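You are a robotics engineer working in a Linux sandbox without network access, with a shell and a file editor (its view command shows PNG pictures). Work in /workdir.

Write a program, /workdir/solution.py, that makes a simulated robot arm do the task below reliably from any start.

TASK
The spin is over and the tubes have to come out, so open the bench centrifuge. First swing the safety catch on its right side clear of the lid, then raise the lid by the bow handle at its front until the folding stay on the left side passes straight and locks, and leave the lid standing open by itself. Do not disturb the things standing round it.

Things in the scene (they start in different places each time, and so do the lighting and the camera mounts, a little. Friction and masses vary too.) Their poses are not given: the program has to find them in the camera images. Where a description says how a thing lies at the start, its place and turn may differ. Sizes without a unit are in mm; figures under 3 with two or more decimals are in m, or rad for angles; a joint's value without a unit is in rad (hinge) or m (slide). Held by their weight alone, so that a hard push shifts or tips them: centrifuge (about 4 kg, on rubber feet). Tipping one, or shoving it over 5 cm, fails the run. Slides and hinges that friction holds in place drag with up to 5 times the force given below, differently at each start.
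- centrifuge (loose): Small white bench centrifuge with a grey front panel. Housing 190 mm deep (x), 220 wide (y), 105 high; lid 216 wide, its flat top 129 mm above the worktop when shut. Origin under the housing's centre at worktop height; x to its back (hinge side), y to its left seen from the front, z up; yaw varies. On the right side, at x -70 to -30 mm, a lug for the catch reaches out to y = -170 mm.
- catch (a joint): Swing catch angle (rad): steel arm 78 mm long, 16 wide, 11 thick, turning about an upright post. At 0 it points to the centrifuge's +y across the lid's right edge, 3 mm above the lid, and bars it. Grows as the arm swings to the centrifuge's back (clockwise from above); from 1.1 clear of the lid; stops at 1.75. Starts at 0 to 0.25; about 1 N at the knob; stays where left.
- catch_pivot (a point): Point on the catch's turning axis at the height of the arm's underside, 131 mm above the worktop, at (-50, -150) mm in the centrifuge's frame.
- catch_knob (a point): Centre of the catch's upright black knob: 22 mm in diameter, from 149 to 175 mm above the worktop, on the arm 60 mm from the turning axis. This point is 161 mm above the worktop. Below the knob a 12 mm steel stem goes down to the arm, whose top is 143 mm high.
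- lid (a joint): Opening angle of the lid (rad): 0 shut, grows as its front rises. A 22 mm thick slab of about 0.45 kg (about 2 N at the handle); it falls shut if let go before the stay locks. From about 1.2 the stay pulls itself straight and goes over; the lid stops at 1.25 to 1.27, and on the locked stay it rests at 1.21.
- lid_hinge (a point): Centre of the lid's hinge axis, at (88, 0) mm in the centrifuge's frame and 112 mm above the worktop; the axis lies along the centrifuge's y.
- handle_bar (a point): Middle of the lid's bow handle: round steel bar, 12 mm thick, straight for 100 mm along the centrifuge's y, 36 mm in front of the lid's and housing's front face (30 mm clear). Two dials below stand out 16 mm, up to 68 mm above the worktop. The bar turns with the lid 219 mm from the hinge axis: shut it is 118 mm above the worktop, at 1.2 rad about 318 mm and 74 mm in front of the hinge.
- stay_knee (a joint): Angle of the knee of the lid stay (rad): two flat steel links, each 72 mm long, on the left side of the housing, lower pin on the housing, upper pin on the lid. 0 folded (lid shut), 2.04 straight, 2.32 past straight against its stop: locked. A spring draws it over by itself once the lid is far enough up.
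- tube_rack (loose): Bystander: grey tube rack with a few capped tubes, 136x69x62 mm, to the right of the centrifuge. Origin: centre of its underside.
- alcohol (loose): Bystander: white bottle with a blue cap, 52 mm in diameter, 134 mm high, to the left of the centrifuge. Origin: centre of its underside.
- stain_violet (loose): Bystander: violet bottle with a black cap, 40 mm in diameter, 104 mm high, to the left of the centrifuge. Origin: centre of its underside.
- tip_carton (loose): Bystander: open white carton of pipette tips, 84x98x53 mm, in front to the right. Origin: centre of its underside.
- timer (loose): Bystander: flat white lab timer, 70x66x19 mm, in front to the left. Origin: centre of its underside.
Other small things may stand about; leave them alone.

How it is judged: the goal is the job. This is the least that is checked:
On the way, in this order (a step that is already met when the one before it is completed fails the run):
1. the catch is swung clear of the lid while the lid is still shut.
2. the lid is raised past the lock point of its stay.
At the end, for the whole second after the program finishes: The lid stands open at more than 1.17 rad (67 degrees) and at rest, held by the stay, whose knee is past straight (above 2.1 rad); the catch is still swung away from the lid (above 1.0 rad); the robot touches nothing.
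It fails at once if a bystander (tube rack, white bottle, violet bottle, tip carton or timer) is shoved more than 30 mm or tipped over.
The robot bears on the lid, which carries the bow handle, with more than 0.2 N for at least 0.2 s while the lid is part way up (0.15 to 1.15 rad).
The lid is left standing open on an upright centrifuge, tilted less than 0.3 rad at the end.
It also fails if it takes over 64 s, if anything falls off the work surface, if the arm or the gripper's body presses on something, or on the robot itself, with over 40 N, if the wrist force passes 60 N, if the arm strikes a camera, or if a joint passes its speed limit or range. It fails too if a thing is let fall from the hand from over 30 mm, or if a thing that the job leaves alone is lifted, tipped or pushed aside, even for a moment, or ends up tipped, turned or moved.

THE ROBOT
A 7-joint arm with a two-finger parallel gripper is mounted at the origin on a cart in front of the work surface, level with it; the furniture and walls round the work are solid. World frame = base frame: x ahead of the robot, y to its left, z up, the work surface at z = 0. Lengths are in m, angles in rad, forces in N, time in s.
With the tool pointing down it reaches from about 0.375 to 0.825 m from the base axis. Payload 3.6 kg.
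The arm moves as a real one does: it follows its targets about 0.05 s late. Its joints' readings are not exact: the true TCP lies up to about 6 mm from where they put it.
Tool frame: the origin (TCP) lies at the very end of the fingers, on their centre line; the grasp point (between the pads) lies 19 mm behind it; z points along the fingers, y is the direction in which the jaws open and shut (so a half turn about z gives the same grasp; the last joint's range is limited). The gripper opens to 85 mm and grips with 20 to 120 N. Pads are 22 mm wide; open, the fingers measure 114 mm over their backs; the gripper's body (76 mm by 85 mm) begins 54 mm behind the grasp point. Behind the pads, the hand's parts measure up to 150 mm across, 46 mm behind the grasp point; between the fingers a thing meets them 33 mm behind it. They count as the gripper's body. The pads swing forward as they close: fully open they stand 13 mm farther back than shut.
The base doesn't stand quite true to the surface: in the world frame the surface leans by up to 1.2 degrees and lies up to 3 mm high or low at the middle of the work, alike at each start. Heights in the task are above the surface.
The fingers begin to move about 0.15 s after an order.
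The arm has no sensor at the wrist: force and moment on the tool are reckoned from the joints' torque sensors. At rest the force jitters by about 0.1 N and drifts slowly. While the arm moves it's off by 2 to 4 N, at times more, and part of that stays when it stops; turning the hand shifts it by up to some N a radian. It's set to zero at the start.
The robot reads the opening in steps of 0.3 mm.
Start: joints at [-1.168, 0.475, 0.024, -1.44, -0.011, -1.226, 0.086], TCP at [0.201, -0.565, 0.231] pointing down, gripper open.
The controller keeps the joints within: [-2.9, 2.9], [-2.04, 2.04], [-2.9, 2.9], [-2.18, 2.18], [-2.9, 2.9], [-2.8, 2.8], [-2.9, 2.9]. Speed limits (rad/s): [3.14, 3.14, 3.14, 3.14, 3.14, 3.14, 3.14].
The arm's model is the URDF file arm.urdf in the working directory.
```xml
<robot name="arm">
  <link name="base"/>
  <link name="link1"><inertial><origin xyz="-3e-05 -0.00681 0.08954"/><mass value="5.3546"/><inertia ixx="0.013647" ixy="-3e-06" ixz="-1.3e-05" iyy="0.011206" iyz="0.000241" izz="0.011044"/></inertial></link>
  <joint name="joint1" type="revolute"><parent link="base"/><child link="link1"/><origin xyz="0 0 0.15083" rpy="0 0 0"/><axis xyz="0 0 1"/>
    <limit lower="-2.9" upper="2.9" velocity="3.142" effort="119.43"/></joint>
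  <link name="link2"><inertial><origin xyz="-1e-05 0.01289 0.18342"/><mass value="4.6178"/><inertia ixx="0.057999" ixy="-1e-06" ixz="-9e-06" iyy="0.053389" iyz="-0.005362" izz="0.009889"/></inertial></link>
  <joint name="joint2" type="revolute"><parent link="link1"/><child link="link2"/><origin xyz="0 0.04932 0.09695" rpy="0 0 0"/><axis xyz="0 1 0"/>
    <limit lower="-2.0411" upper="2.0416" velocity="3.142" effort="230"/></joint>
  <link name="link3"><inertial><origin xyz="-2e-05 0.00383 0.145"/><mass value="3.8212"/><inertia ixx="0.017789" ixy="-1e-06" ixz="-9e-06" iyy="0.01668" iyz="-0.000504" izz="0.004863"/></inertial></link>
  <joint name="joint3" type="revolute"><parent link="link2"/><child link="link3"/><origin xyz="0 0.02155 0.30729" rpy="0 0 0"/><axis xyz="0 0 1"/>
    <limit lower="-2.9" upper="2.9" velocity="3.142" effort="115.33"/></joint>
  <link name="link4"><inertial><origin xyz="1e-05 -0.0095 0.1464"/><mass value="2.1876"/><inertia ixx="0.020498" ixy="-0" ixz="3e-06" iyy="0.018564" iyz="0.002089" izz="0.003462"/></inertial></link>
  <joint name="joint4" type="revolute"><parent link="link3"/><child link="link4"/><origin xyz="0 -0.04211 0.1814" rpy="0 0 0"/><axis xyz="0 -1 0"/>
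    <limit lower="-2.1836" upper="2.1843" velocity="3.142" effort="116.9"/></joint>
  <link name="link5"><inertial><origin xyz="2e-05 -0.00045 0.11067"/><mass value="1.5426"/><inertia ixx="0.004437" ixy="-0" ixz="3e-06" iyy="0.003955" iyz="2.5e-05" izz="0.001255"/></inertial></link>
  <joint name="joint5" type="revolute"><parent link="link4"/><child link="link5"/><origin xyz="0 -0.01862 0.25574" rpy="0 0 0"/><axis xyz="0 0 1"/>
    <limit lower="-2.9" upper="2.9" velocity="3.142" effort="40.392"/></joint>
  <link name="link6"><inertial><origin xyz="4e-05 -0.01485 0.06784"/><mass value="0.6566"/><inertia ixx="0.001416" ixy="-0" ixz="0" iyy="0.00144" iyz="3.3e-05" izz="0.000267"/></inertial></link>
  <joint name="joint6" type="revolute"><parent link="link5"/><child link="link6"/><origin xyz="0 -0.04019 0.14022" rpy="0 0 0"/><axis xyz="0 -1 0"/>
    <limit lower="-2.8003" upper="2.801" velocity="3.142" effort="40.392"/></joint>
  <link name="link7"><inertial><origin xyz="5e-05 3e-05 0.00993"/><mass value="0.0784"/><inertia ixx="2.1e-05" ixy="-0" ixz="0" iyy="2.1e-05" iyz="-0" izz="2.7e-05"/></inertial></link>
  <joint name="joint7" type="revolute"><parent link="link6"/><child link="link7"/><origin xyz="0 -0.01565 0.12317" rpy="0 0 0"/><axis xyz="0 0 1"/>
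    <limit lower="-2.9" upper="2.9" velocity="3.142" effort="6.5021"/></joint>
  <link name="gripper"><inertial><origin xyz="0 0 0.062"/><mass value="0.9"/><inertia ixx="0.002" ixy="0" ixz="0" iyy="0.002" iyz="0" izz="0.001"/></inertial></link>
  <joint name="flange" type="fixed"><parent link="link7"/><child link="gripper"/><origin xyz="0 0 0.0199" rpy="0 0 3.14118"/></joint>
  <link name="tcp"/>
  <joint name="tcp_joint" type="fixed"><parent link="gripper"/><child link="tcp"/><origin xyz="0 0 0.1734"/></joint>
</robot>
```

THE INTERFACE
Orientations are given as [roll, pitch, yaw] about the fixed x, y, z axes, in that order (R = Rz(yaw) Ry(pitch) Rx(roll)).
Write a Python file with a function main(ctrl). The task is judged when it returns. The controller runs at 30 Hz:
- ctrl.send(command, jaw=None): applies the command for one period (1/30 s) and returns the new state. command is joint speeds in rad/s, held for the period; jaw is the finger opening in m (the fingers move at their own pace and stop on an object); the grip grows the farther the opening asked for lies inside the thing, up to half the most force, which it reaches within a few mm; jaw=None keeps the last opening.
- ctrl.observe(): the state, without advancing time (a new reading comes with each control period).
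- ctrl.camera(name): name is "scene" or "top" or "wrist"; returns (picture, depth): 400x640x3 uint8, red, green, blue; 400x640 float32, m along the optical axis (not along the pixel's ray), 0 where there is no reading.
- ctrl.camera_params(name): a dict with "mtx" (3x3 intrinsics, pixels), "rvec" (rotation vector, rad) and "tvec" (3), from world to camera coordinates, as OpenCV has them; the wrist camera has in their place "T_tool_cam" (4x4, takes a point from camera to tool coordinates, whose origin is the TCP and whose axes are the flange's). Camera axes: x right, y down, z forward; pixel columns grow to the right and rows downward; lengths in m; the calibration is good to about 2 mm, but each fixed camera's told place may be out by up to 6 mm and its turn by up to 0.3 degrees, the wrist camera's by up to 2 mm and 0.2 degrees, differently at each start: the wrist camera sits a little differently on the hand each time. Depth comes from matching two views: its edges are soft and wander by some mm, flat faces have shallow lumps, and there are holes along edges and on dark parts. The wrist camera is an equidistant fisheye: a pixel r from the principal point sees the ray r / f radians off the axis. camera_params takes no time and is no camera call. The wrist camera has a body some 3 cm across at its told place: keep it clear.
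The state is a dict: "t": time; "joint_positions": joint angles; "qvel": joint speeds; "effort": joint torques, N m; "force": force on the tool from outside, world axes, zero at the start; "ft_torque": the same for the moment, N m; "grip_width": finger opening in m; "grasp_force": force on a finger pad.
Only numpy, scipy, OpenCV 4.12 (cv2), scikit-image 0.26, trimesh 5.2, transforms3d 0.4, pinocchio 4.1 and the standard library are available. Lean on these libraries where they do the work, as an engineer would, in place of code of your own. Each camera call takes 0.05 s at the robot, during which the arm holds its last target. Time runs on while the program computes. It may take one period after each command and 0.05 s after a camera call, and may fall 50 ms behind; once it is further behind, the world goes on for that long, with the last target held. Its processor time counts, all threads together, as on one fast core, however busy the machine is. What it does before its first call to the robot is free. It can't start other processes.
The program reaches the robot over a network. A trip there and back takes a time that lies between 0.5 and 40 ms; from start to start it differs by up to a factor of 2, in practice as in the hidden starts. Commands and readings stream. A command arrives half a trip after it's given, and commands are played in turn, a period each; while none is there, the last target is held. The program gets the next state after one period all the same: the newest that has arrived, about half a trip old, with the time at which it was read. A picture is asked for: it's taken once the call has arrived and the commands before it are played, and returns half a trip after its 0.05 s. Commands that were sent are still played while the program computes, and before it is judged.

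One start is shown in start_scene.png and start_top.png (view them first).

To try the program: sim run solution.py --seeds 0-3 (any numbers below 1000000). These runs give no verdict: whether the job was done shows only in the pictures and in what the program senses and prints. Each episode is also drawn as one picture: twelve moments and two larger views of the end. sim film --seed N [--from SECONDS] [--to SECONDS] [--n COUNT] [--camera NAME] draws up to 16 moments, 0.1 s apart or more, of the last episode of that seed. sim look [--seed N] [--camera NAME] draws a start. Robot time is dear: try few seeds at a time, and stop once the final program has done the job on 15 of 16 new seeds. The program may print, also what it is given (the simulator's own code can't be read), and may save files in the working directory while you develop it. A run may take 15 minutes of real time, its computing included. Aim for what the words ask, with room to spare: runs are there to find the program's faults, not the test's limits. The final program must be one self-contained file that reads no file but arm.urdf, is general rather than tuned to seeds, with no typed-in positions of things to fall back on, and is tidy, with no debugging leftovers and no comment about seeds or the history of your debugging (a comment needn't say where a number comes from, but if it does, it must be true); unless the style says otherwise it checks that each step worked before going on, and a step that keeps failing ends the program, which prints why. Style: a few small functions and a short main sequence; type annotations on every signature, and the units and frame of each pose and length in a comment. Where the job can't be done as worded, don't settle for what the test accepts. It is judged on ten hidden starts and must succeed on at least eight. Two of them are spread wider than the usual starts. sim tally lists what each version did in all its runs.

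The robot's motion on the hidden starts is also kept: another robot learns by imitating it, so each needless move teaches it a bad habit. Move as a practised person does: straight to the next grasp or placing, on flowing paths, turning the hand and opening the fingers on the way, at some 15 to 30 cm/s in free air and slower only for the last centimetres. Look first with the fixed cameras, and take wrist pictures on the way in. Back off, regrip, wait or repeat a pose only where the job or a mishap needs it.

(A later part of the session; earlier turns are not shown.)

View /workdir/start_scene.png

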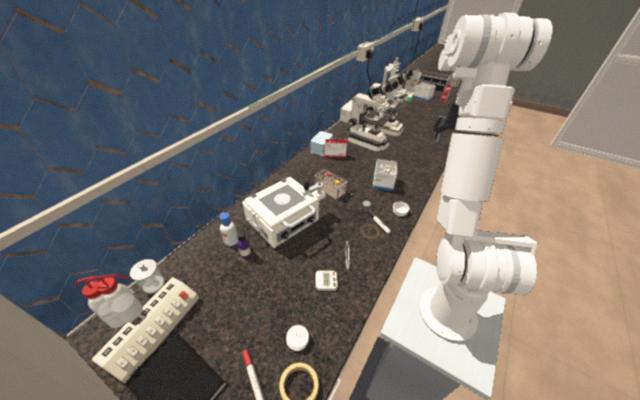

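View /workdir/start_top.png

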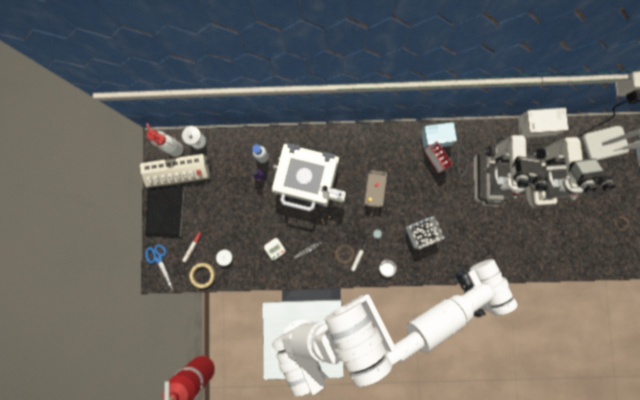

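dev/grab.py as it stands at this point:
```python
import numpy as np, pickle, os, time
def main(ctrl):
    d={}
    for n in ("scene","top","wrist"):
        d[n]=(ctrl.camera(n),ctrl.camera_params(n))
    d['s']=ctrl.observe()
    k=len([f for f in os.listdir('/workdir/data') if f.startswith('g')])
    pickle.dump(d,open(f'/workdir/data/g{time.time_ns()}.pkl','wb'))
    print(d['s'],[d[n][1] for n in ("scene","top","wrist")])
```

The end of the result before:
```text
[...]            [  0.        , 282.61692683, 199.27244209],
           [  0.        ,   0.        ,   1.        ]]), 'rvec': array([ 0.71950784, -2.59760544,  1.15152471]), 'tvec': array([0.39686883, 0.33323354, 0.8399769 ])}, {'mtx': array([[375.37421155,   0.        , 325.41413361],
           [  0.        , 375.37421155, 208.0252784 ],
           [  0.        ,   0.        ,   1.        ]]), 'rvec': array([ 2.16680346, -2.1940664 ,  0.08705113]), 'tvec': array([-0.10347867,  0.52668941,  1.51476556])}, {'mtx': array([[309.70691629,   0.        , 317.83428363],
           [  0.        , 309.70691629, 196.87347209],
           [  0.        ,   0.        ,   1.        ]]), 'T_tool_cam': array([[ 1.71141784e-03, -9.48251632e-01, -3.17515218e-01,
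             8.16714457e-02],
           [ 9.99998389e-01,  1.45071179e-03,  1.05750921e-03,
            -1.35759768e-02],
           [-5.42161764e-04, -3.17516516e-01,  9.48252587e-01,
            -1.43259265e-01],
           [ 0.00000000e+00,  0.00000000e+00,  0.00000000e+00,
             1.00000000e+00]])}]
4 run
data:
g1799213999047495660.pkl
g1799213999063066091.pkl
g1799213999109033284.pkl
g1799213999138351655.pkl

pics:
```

```bash
cd /workdir; sim run dev/grab.py --seeds 4-11 >/dev/null; cat > dev/v.py <<'E'
import numpy as np, pickle, glob, cv2
fs=sorted(glob.glob('data/g*.pkl'))
def cloud(dep,p):
    K=p['mtx'];v,u=np.mgrid[:400,:640]
    P=np.stack([(u-K[0,2])/K[0,0]*dep,(v-K[1,2])/K[1,1]*dep,dep],-1)
    R=cv2.Rodrigues(p['rvec'])[0]
    return (P-p['tvec'])@R
rows=[]
for f in fs:
    d=pickle.load(open(f,'rb'))
    (im,dep),p=d['top'];W=cloud(dep,p)
    h=cv2.applyColorMap(np.clip((W[...,2]+.02)/.22*255,0,255).astype('u1'),cv2.COLORMAP_TURBO);h[dep==0]=0
    c=lambda a:cv2.resize(a[110:270,220:420],None,fx=2,fy=2,interpolation=cv2.INTER_NEAREST)
    rows.append(np.hstack([c(im[...,::-1]),c(h)]))
cv2.imwrite('pics/a.png',np.vstack([np.hstack(rows[i:i+2]) for i in range(0,8,2)]))
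d=pickle.load(open(fs[0],'rb'))
for n in('top','scene'):
    p=d[n][1];print(n,-cv2.Rodrigues(p['rvec'])[0].T@p['tvec'])
(im,dep),p=d['scene'];W=cloud(dep,p)
h=cv2.applyColorMap(np.clip((W[...,2]+.02)/.22*255,0,255).astype('u1'),cv2.COLORMAP_TURBO);h[dep==0]=0
c=lambda a:cv2.resize(a[150:280,200:360],None,fx=4,fy=4,interpolation=cv2.INTER_CUBIC)
cv2.imwrite('pics/b.png',np.vstack([np.hstack([c(im[...,::-1]),c(h)]),np.hstack([d['wrist'][0][0][...,::-1],cv2.applyColorMap(np.clip(d['wrist'][0][1]*500,0,255).astype('u1'),cv2.COLORMAP_TURBO)])]))
E
python dev/v.py
```

View /workdir/pics/a.png

View /workdir/pics/b.png

```text
top [ 0.40261785 -0.10959363  1.55193826]
scene [0.14106373 0.54692775 0.80937118]
```

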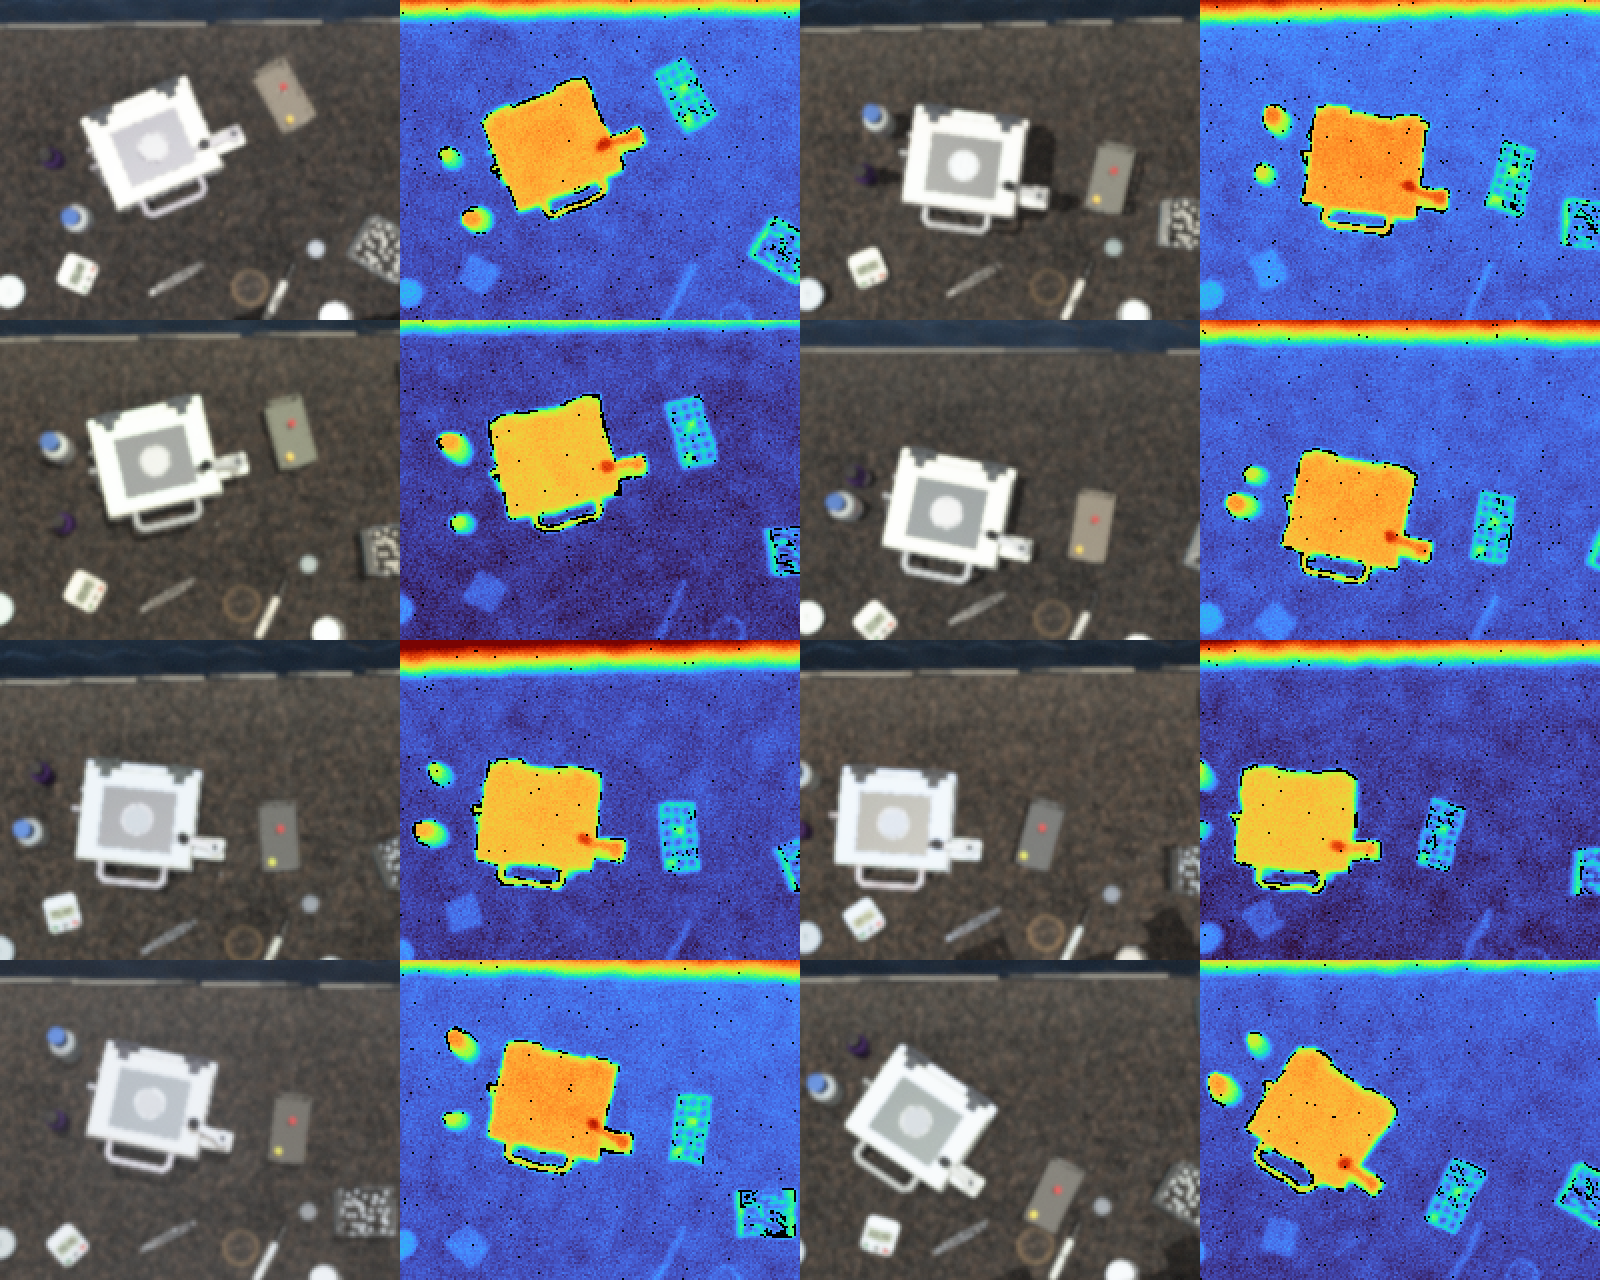

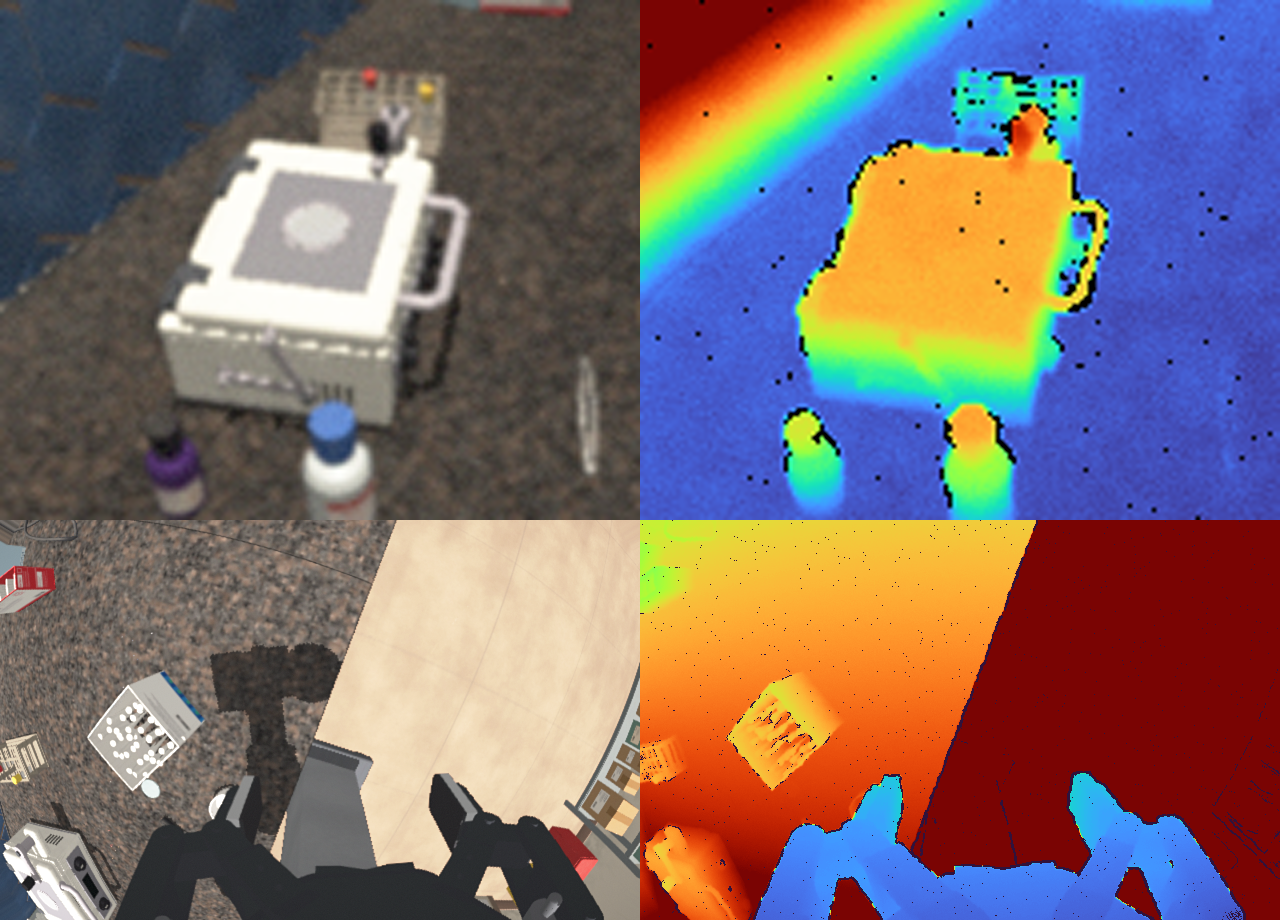

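```bash
cd /workdir; cat > dev/base.py <<'E'
import cv2, numpy as np, pinocchio as pin
from scipy.spatial.transform import Rotation
cv2.setNumThreads(1)
DT=1/30
MODEL=pin.buildModelFromUrdf('/workdir/arm.urdf');DATA=MODEL.createData();TCP=MODEL.getFrameId('tcp')
def fk(q):
    pin.framesForwardKinematics(MODEL,DATA,q);return DATA.oMf[TCP].homogeneous.copy()
def ik(T,q):
    q=q.copy()
    for i in range(4):
        C=fk(q);e=np.r_[T[:3,3]-C[:3,3],pin.log3(T[:3,:3]@C[:3,:3].T)]
        J=pin.computeFrameJacobian(MODEL,DATA,q,TCP,pin.LOCAL_WORLD_ALIGNED)
        W=np.diag([1,1,.05,1,1,1,1])
        q+=W@J.T@np.linalg.solve(J@W@J.T+1e-6*np.eye(6),e)
    return q
def cloud(dep,p):
    K=p['mtx'];v,u=np.nonzero(dep>0);d=dep[v,u]
    P=np.c_[(u-K[0,2])/K[0,0]*d,(v-K[1,2])/K[1,1]*d,d]
    return (P-p['tvec'])@cv2.Rodrigues(p['rvec'])[0]
def rz(a): return Rotation.from_euler('z',a).as_matrix()
def coarse(dep,p):
    P=cloud(dep,p);P=P[(P[:,0]>.25)&(P[:,0]<1)&(abs(P[:,1])<.6)]
    A=np.c_[P[:,:2],np.ones(len(P))];keep=abs(P[:,2])<.04
    for tol in(.015,.008,.006):
        c=np.linalg.lstsq(A[keep],P[keep,2],rcond=None)[0];h=P[:,2]-A@c;keep=abs(h)<tol
    G=.005;img=np.zeros((150,240),'f4');Q=P[(h>.095)&(h<.19)]
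    img[((Q[:,0]-.25)/G).astype(int),((Q[:,1]+.6)/G).astype(int)]=1
    img=cv2.morphologyEx(img,cv2.MORPH_CLOSE,np.ones((2,2)),anchor=(0,0)) if 0 else img
    g=np.stack(np.mgrid[-40:41,-40:41],-1)*G;best=(-1,)
    for yaw in np.radians(np.arange(-90,91,3)):
        x,y=np.moveaxis(g@rz(yaw)[:2,:2],-1,0)
        t=((abs(x)<.095)&(abs(y)<.11))|((abs(x+.05)<.02)&(abs(y+.14)<.03))|((abs(x+.131)<.006)&(abs(y)<.06))
        s=cv2.matchTemplate(img,t.astype('f4'),cv2.TM_CCOEFF_NORMED);_,m,_,(j,i)=cv2.minMaxLoc(s)
        if m>best[0]:best=(m,.25+(i+40.5)*G,-.6+(j+40.5)*G,yaw)
    return best,c
if __name__=='__main__':
    import glob,pickle,time
    for f in sorted(glob.glob('data/g*.pkl')):
        d=pickle.load(open(f,'rb'));t=time.time();b,c=coarse(d['top'][0][1],d['top'][1])
        print(np.round(b,3),c.round(4),round(c@[.6,0,1],4),round(time.time()-t,2))
    print(fk(d['s']['joint_positions']).round(3))
E
python dev/base.py
```

```text
[0.904 0.622 0.008 0.367] [ 0.013  -0.005  -0.0048] 0.003 0.06
[ 0.906  0.592 -0.017 -0.157] [ 0.0158  0.0011 -0.0003] 0.0092 0.04
[ 0.899  0.622 -0.002  0.209] [ 0.0125  0.0015 -0.0135] -0.006 0.04
[ 0.932  0.552  0.023 -0.209] [ 0.0134 -0.0002 -0.0042] 0.0039 0.04
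[ 0.918  0.588  0.018 -0.157] [ 0.012  -0.0005 -0.0105] -0.0033 0.04
[ 0.908  0.568  0.113 -0.105] [ 0.0127 -0.0005 -0.0137] -0.0061 0.04
[ 0.903  0.622 -0.002 -0.209] [ 0.0166 -0.0036 -0.0044] 0.0056 0.04
[ 0.899  0.588  0.038 -0.628] [ 0.0186  0.0001 -0.0103] 0.0008 0.04
[ 0.917  0.592 -0.132 -0.576] [ 0.0133  0.0038 -0.0032] 0.0048 0.04
[ 0.918  0.568 -0.057  0.157] [ 0.0142 -0.0011 -0.0116] -0.0031 0.04
[ 0.919  0.532 -0.027 -0.367] [ 0.01   -0.0017 -0.0047] 0.0013 0.04
[ 0.901  0.562  0.003 -0.105] [ 0.0128 -0.0005 -0.0043] 0.0034 0.04
[[ 0.339 -0.941  0.005  0.206]
 [-0.941 -0.339  0.    -0.564]
 [ 0.001 -0.004 -1.     0.231]
 [ 0.     0.     0.     1.   ]]
```

```bash
cd /workdir; cat dev/base.py | sed '/^if __name__/,$d' > dev/g2.py; cat >> dev/g2.py <<'E'
import pickle,time
def main(ctrl):
    out={}
    out['top']=(ctrl.camera('top'),ctrl.camera_params('top'))
    (m,x,y,yaw),c=coarse(out['top'][0][1],out['top'][1])
    C=np.eye(4);C[:3,:3]=rz(yaw);C[:3,3]=x,y,c@[x,y,1];out['C']=C
    q=ctrl.observe()['joint_positions'].copy();log=[]
    def go(p,a,T,jaw):
        nonlocal q
        G=np.eye(4);G[:3,:3]=rz(a)@np.diag([1,-1,-1]);G[:3,3]=p;G=C@G;S=fk(q);w=pin.log3(G[:3,:3]@S[:3,:3].T)
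        n=int(T*30)
        for i in range(1,n+1):
            u=i/n;s=u*u*(3-2*u);X=np.eye(4);X[:3,:3]=pin.exp3(w*s)@S[:3,:3];X[:3,3]=S[:3,3]+s*(G[:3,3]-S[:3,3])
            qn=ik(X,q);st=ctrl.send((qn-q)/DT,jaw);q=qn;log.append((q,st))
    out['w']=[]
    for p,a,T,jaw in(((-.05,-.15,.25),0,2.8,.05),((-.05,-.09,.21),0,.8,.05),((-.131,0,.18),-np.pi/2,1.5,.028)):
        go(p,a,T,jaw)
        for i in range(6):log.append((q,ctrl.send(np.zeros(7))))
        out['w'].append((ctrl.camera('wrist'),ctrl.observe(),q))
    out['wp']=ctrl.camera_params('wrist');out['log']=log
    pickle.dump(out,open(f'/workdir/data/w{time.time_ns()}.pkl','wb'))
E
sim run dev/g2.py --seeds 0,7,10 || sim run dev/g2.py --seeds 7-9
cat > dev/v2.py <<'E'
import numpy as np, pickle, glob, cv2,sys
sys.path.insert(0,'dev');from base import *
fs=sorted(glob.glob('data/w*.pkl'))
d=pickle.load(open(fs[0],'rb'))
cv2.imwrite('pics/a.png',np.vstack([np.hstack([w[0][0][...,::-1],cv2.applyColorMap(np.clip(w[0][1]*600,0,255).astype('u1'),cv2.COLORMAP_TURBO)]) for w in d['w']]))
for q,s in d['log'][::6]: print(round(s['t'],3),((fk(s['joint_positions'])-fk(q))[:3,3]*1e3).round(1),s['force'].round(1),round(s['grip_width'],4))
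E
python dev/v2.py
```

View /workdir/pics/a.png

```text
seed 0: ran (7.42 s, 0.05 s of it while the program computed)
  peaks (forces smoothed over 0.04 s; joint_speed as a share of its limit): {'wrist_N': 1.79, 'joint_speed': 0.59}
seed 7: ran (7.39 s, 0.06 s of it while the program computed)
  peaks (forces smoothed over 0.04 s; joint_speed as a share of its limit): {'wrist_N': 1.44, 'joint_speed': 0.59}
seed 10: ran (7.38 s, 0.06 s of it while the program computed)
  peaks (forces smoothed over 0.04 s; joint_speed as a share of its limit): {'wrist_N': 1.53, 'joint_speed': 0.58}
seed 0 drawn, picture: /workdir/pics/film_15_0.png
seed 7 drawn, picture: /workdir/pics/film_15_7.png
seed 10 drawn, picture: /workdir/pics/film_15_10.png
3 run
0.158 [-0.2 -0.2 -0. ] [-0.4 -0.1 -0.1] 0.0854
0.358 [-5.4 -7.9  1.5] [-0.7 -1.9  0. ] 0.0811
0.558 [-12.7 -13.    0.5] [-0.9 -0.8 -1.1] 0.0529
0.758 [-12.7 -15.4   0. ] [-1.6 -0.  -1.8] 0.0501
0.958 [-14.5 -18.5  -0.1] [-1.4  0.3 -1.3] 0.0501
1.158 [-15.5 -21.   -0.1] [-2.6 -0.7  0.1] 0.0501
1.358 [-15.7 -22.4  -0.1] [-3.7  0.2 -0.6] 0.0501
1.558 [-14.8 -22.3  -0.1] [-4.7  0.1 -1.1] 0.0501
1.758 [-13.5 -21.1   0. ] [-3.9  0.5 -2.6] 0.0501
1.958 [-12.  -20.3   0.1] [-4.5  0.5 -1.1] 0.0501
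2.158 [-12.2 -17.6  -0.9] [-4.6  0.1 -1.8] 0.0501
2.358 [-11.4 -14.5   0.7] [-6.1 -1.4 -2.7] 0.0501
2.558 [ -9.2 -10.8   1.1] [-5.3 -1.3 -0.6] 0.0501
2.758 [-5.6 -7.6  0.9] [-6.  -1.7 -1.3] 0.0501
2.958 [-2.1 -3.8  0.4] [-5.3 -1.2 -0.2] 0.0501
3.258 [-1.7 -4.3  0.4] [-4.8 -1.3 -0.9] 0.0501
3.458 [ -2.6 -16.1   6.7] [-6.9 -1.3  0.8] 0.0501
3.658 [ -2.5 -13.5   7.4] [-5.9 -2.3 -1.3] 0.0501
3.858 [-1.7 -8.4  5.4] [-7.3 -3.   0.1] 0.0501
4.058 [-0.9 -3.3  0.7] [-7.1  0.7 -0.5] 0.0501
4.35 [-0.8 -4.2  0.2] [-6.6 -0.5 -1.4] 0.0501
4.55 [  0.9 -11.9   0.1] [-5.6 -1.7 -0.1] 0.0454
4.75 [  2.9 -14.1  -0.3] [-5.  -1.7 -1.5] 0.0279
4.95 [  4.1 -16.5   0.4] [-3.9 -0.  -2. ] 0.0279
5.15 [  4.7 -16.6   0.6] [-3.6 -0.4 -0.1] 0.0279
5.35 [  4.5 -15.5   0.4] [-0.5  0.7  0.3] 0.0279
5.55 [  3.4 -13.1  -0.1] [ 1.6  0.6 -0.3] 0.0279
5.75 [ 1.5 -8.5 -1.1] [ 3.  -0.8 -0.1] 0.0279
5.95 [-0.1 -4.  -1.4] [ 3.5 -1.5 -1.5] 0.0279
```

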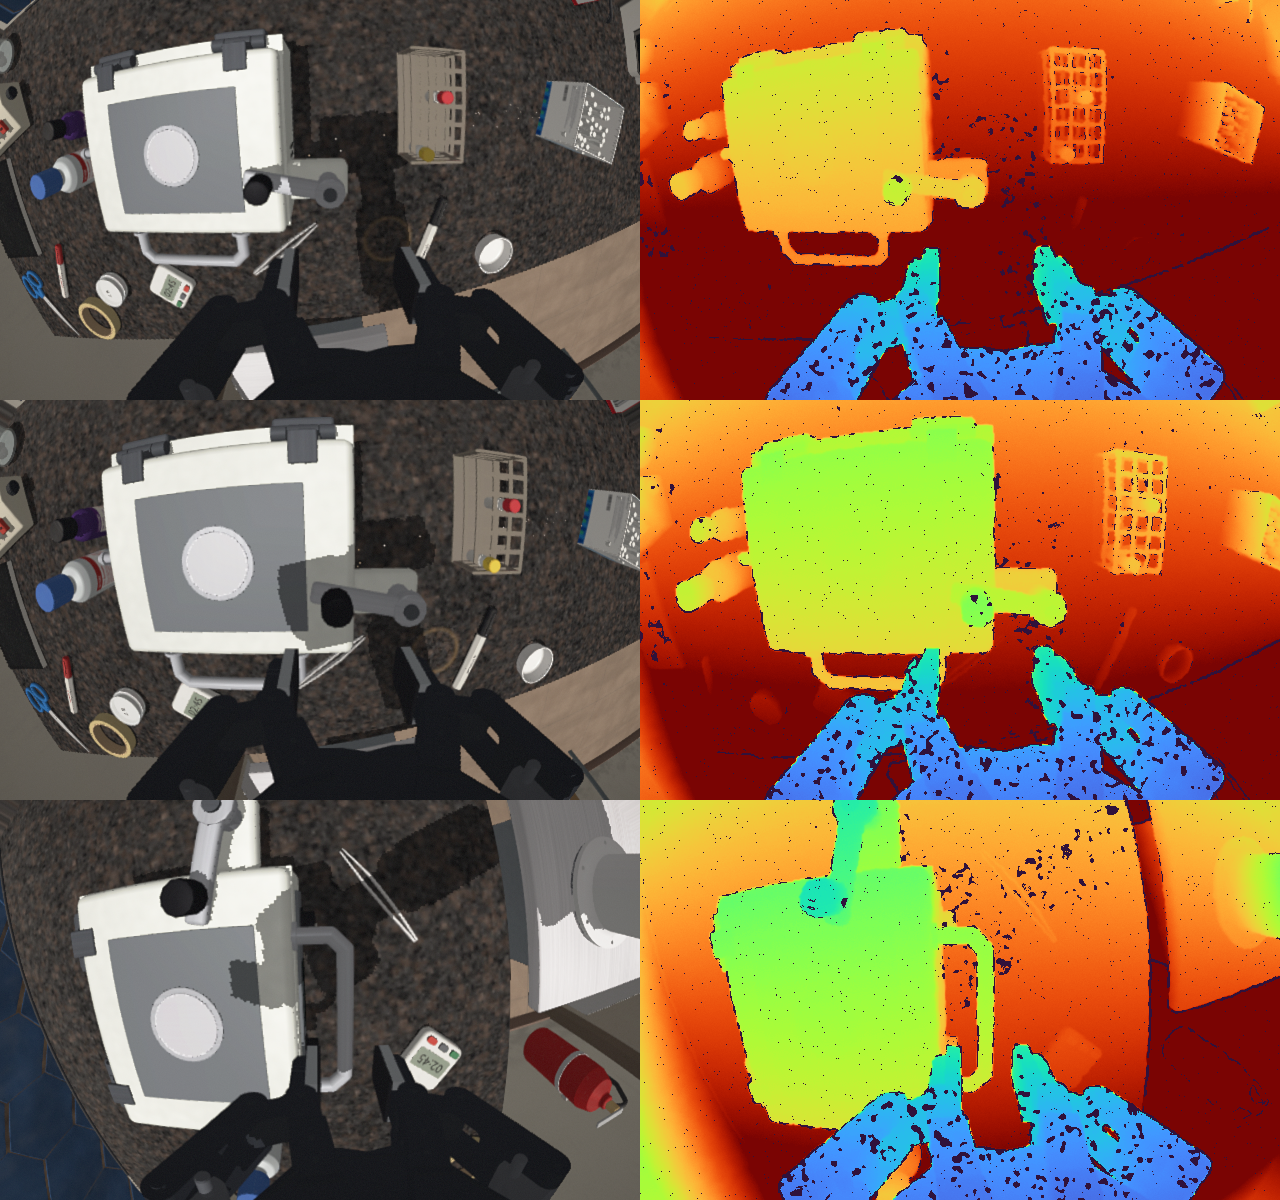

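```bash
cd /workdir; cat > dev/v3.py <<'E'
import numpy as np, pickle, glob, cv2,sys
sys.path.insert(0,'dev');from base import *
np.set_printoptions(linewidth=200,suppress=True)
fs=sorted(glob.glob('data/w*.pkl'))
d=pickle.load(open(fs[0],'rb'))
for q,s in d['log'][::4]: print(round(s['t'],3),((s['joint_positions']-q)*1e3).round(1),s['qvel'].round(2),q.round(2))
def wcloud(dep,p,T):
    K=p['mtx'];v,u=np.mgrid[:400,:640];a=(u-K[0,2])/K[0,0];b=(v-K[1,2])/K[1,1];r=np.hypot(a,b);k=np.tan(r)/r
    P=np.stack([a*k*dep,b*k*dep,dep],-1);X=T@p['T_tool_cam'];return P@X[:3,:3].T+X[:3,3]
rows=[]
for f in fs:
    d=pickle.load(open(f,'rb'));row=[]
    for (im,dep),s,q in d['w']:
        W=wcloud(dep,d['wp'],np.linalg.inv(d['C'])@fk(s['joint_positions']));P=W[dep>0]
        P=P[(abs(P[:,0])<.16)&(abs(P[:,1]+.03)<.16)&(P[:,2]<.19)];P=P[np.argsort(P[:,2])]
        img=np.zeros((480,480,3),'u1');col=cv2.applyColorMap(np.clip((P[:,2:]-.09)/.09*255,0,255).astype('u1'),cv2.COLORMAP_TURBO)[:,0]
        img[((.16-P[:,0])*1500).astype(int),((.13-P[:,1])*1500).astype(int)]=col
        px=lambda x,y:(int((.13-y)*1500),int((.16-x)*1500))
        cv2.rectangle(img,px(.095,.108),px(-.095,-.108),(255,255,255));cv2.line(img,px(-.131,.05),px(-.131,-.05),(255,255,255));cv2.circle(img,px(-.05,-.15),3,(255,255,255))
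        row.append(img)
        L=P[(abs(P[:,0])<.07)&(abs(P[:,1])<.07)&(P[:,2]>.1)&(P[:,2]<.145)];c=np.linalg.lstsq(np.c_[L[:,:2],np.ones(len(L))],L[:,2],rcond=None)[0]
        A=W[dep>0];A=A[(abs(A[:,2])<.012)&(np.hypot(A[:,0],A[:,1])<.25)];c2=np.linalg.lstsq(np.c_[A[:,:2],np.ones(len(A))],A[:,2],rcond=None)[0]
        print(c.round(4),c2.round(4),round(c[2]-c2[2],4))
    rows.append(np.hstack(row))
cv2.imwrite('pics/a.png',np.vstack(rows))
E
python dev/v3.py
```

View /workdir/pics/a.png

```text
0.158 [-0.4  0.3 -0.1  0.4 -0.  -0.1  0.1] [-0. -0.  0. -0.  0.  0.  0.] [-1.16  0.48  0.03 -1.44 -0.01 -1.22  0.09]
0.292 [-7.2  5.4 -0.2 10.1 -0.1 -3.4  2.4] [ 0.   -0.04 -0.   -0.   -0.    0.   -0.02] [-1.16  0.47  0.03 -1.45 -0.01 -1.22  0.08]
0.425 [-19.1   9.9  -1.2  18.7  -1.5  -6.5   4.1] [ 0.05 -0.1  -0.01 -0.16 -0.01  0.05 -0.05] [-1.14  0.45  0.03 -1.47 -0.01 -1.21  0.08]
0.558 [-25.5  13.8  -2.7  22.4  -2.6  -8.2   5.2] [ 0.23 -0.15 -0.01 -0.23 -0.02  0.08 -0.07] [-1.12  0.43  0.03 -1.5  -0.01 -1.2   0.07]
0.692 [-26.1  16.5  -3.5  25.2  -2.8  -9.2   5.7] [ 0.25 -0.19  0.   -0.28  0.    0.08 -0.07] [-1.09  0.41  0.03 -1.54 -0.01 -1.19  0.06]
0.825 [-30.   18.4  -4.4  26.8  -2.9  -9.4   5.5] [ 0.29 -0.21 -0.   -0.3  -0.    0.09 -0.08] [-1.05  0.38  0.03 -1.58 -0.01 -1.18  0.05]
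0.958 [-34.9  19.3  -4.9  27.3  -3.   -9.    4.6] [ 0.35 -0.23  0.01 -0.31  0.    0.08 -0.07] [-1.    0.35  0.03 -1.62 -0.01 -1.17  0.04]
1.092 [-39.6  19.1  -5.1  26.3  -3.1  -8.    3.1] [ 0.41 -0.23  0.01 -0.31  0.    0.07 -0.05] [-0.94  0.32  0.03 -1.66 -0.01 -1.16  0.03]
1.225 [-43.8  18.   -5.3  24.1  -3.1  -6.7   1.1] [ 0.46 -0.22  0.01 -0.29 -0.    0.06 -0.03] [-0.88  0.29  0.03 -1.7  -0.01 -1.15  0.03]
1.358 [-47.1  15.9  -5.5  20.7  -3.1  -5.2  -1.1] [ 0.51 -0.21  0.02 -0.25  0.    0.04 -0.  ] [-0.81  0.26  0.04 -1.73 -0.01 -1.15  0.03]
1.492 [-48.6  13.1  -5.7  16.5  -2.9  -3.7  -4.2] [ 0.56 -0.18  0.02 -0.2   0.    0.02 -0.  ] [-0.74  0.24  0.04 -1.76 -0.01 -1.14  0.03]
1.625 [-47.2   9.7  -5.8  11.8  -2.6  -2.3  -5.9] [ 0.6  -0.14  0.02 -0.16 -0.    0.01  0.04] [-0.67  0.22  0.04 -1.78 -0.01 -1.14  0.04]
1.758 [-46.4   5.9  -5.9   7.   -2.5  -1.   -7. ] [ 0.58 -0.1   0.02 -0.1  -0.   -0.    0.06] [-0.59  0.21  0.04 -1.79 -0.01 -1.14  0.05]
1.892 [-45.1   2.2  -5.9   2.3  -2.4   1.4  -7.4] [ 0.56 -0.06  0.02 -0.04 -0.   -0.    0.06] [-0.52  0.2   0.05 -1.79 -0.01 -1.15  0.06]
2.025 [-42.2  -1.2  -5.8  -1.8  -2.2   3.2  -7.1] [ 0.54 -0.02  0.02  0.   -0.   -0.02  0.06] [-0.45  0.2   0.05 -1.79 -0.01 -1.15  0.06]
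2.158 [-38.1  -4.4  -5.6  -8.7  -2.1   3.8  -6.2] [ 0.49 -0.    0.02  0.   -0.01 -0.03  0.06] [-0.38  0.2   0.05 -1.79 -0.01 -1.15  0.07]
2.292 [-32.9  -9.9  -5.4 -13.   -2.    3.9  -5.1] [ 0.44  0.01  0.02  0.08 -0.01 -0.04  0.04] [-0.32  0.21  0.05 -1.77 -0.01 -1.16  0.08]
2.425 [-26.9 -12.3  -5.2 -14.   -2.    4.   -4. ] [ 0.37  0.05  0.01  0.09 -0.01 -0.04  0.03] [-0.28  0.22  0.06 -1.76 -0.01 -1.16  0.08]
2.558 [-20.3 -12.5  -4.9 -13.8  -2.1   3.7  -3.1] [ 0.3   0.06  0.01  0.09 -0.01 -0.04  0.02] [-0.24  0.22  0.06 -1.75 -0.01 -1.17  0.08]
2.692 [-14.7  -9.6  -4.2 -10.1  -2.5   2.1  -1.9] [ 0.2   0.08  0.01  0.1  -0.01 -0.03  0.01] [-0.21  0.23  0.06 -1.74 -0.01 -1.17  0.08]
2.825 [-9.6 -5.1 -3.5 -5.6 -2.8  0.4 -1.3] [ 0.11  0.05  0.01  0.06 -0.   -0.02  0.01] [-0.2   0.23  0.06 -1.73 -0.02 -1.17  0.08]
2.958 [-3.7 -1.4 -3.  -1.4 -3.1 -1.2 -0.9] [ 0.03  0.02  0.01  0.02 -0.   -0.01  0.  ] [-0.19  0.23  0.06 -1.73 -0.02 -1.18  0.08]
3.092 [-3.5 -0.4 -3.  -0.5 -3.4 -1.7 -0.8] [-0.01  0.    0.    0.   -0.   -0.    0.  ] [-0.19  0.23  0.06 -1.73 -0.02 -1.18  0.08]
3.325 [-9.1 -1.3 -3.1  2.9 -3.2 -6.1 -5.7] [ 0.    0.    0.    0.   -0.    0.    0.02] [-0.19  0.24  0.06 -1.74 -0.02 -1.17  0.09]
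3.458 [-25.6  -3.7  -6.2  12.6  -3.2 -14.6 -15. ] [ 0.15  0.03 -0.14 -0.08 -0.01  0.21  0.14] [-0.17  0.24  0.06 -1.75 -0.02 -1.15  0.11]
3.592 [-28.3  -5.7  -3.3  12.7  -3.2 -20.9 -19.3] [ 0.23  0.06  0.09 -0.13 -0.    0.18  0.22] [-0.14  0.25  0.06 -1.76 -0.02 -1.13  0.14]
3.725 [-20.5  -6.4  -1.8  10.5  -2.2 -16.1 -20.1] [ 0.28  0.07  0.   -0.12 -0.01  0.18  0.23] [-0.11  0.26  0.06 -1.78 -0.02 -1.11  0.17]
3.858 [-13.8  -5.6  -2.    7.   -2.5 -13.3 -16.2] [ 0.18  0.07 -0.   -0.09 -0.01  0.15  0.21] [-0.08  0.27  0.06 -1.79 -0.02 -1.09  0.2 ]
3.992 [-7.2 -2.5 -2.2  2.9 -2.8 -6.9 -7.7] [ 0.1   0.04  0.   -0.05 -0.    0.09  0.12] [-0.07  0.27  0.06 -1.79 -0.02 -1.08  0.21]
4.125 [-2.   0.2 -2.3  0.1 -3.2 -1.7 -0.6] [-0.   -0.   -0.    0.   -0.01  0.    0.01] [-0.07  0.27  0.06 -1.79 -0.02 -1.08  0.21]
4.35 [-4.5  0.4 -2.3  0.5 -3.5 -1.8 -3. ] [-0.01  0.   -0.   -0.    0.    0.   -0.  ] [-0.07  0.27  0.06 -1.79 -0.02 -1.08  0.21]
4.483 [-13.5   3.6  -1.6   6.   -3.8  -4.9 -45.1] [-0.01 -0.   -0.   -0.05 -0.    0.03  0.34] [-0.06  0.27  0.06 -1.8  -0.02 -1.07  0.27]
4.617 [-23.    9.4  -3.8  10.8  -4.7  -7.9 -87.2] [ 0.11 -0.03 -0.01 -0.11  0.    0.06  0.87] [-0.05  0.26  0.06 -1.81 -0.02 -1.06  0.39]
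4.75 [ -26.3   11.6   -0.    14.4   -5.7   -9.9 -119.7] [ 0.18 -0.07 -0.01 -0.15  0.    0.09  1.24] [-0.02  0.25  0.06 -1.84 -0.02 -1.05  0.57]
4.883 [ -30.7   12.3   -0.1   16.5   -6.9  -11.3 -142.6] [ 0.2  -0.08 -0.03 -0.18  0.    0.1   1.56] [ 0.    0.24  0.06 -1.86 -0.02 -1.04  0.78]
5.017 [ -32.9   12.3    0.1   17.1   -7.   -11.9 -154.8] [ 0.24 -0.08 -0.02 -0.19  0.01  0.11  1.73] [ 0.04  0.23  0.06 -1.89 -0.01 -1.02  1.01]
5.15 [ -33.8   11.7    0.1   16.5   -6.9  -11.9 -158.3] [ 0.26 -0.07 -0.02 -0.19  0.01  0.12  1.69] [ 0.07  0.22  0.05 -1.91 -0.01 -1.01  1.26]
5.283 [ -33.2   10.7   -0.    15.    -6.8  -11.2 -151.6] [ 0.26 -0.07 -0.02 -0.18  0.01  0.11  1.8 ] [ 0.1   0.21  0.05 -1.93 -0.01 -0.99  1.49]
5.417 [ -31.     9.5   -0.2   12.6   -6.6  -10.  -135. ] [ 0.24 -0.06 -0.01 -0.15  0.01  0.1   1.63] [ 0.13  0.21  0.05 -1.95 -0.01 -0.98  1.7 ]
5.55 [ -27.1    8.2   -0.4    9.5   -6.5   -8.2 -107.1] [ 0.2  -0.04 -0.01 -0.12  0.    0.08  1.34] [ 0.16  0.2   0.05 -1.97 -0.01 -0.97  1.86]
5.683 [-20.4   6.9  -0.7   5.9  -6.3  -5.9 -69.2] [ 0.15 -0.02 -0.01 -0.08  0.    0.05  0.9 ] [ 0.18  0.2   0.05 -1.98 -0.01 -0.96  1.98]
5.817 [ -9.2   5.5  -1.1   1.7  -6.2  -3.1 -21. ] [ 0.11 -0.01 -0.   -0.03  0.    0.02  0.42] [ 0.18  0.2   0.05 -1.98 -0.01 -0.96  2.02]
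5.95 [-4.3  4.1 -1.6  0.1 -5.4 -1.9 -0.9] [-0.02 -0.01 -0.01 -0.   -0.   -0.    0.01] [ 0.18  0.2   0.05 -1.98 -0.01 -0.96  2.02]
[-0.002   0.0028  0.1241] [ 0.003   0.0059 -0.0056] 0.1298
[-0.0021  0.0017  0.1241] [ 0.0027  0.0044 -0.0058] 0.1299
[0.0032 0.0012 0.1245] [ 0.0095  0.001  -0.0056] 0.1301
[-0.0011  0.0061  0.1222] [ 0.0046  0.0069 -0.0078] 0.13
[-0.0012  0.0053  0.1221] [ 0.0044  0.0061 -0.0078] 0.13
[0.003  0.0042 0.1226] [ 0.009   0.0034 -0.0076] 0.1302
[-0.0031  0.0013  0.1259] [-0.0008  0.0037 -0.0038] 0.1297
[-0.0026  0.0002  0.1261] [-0.0003  0.0022 -0.0037] 0.1298
[0.0004 0.0018 0.126 ] [ 0.0007  0.0008 -0.004 ] 0.1301
```

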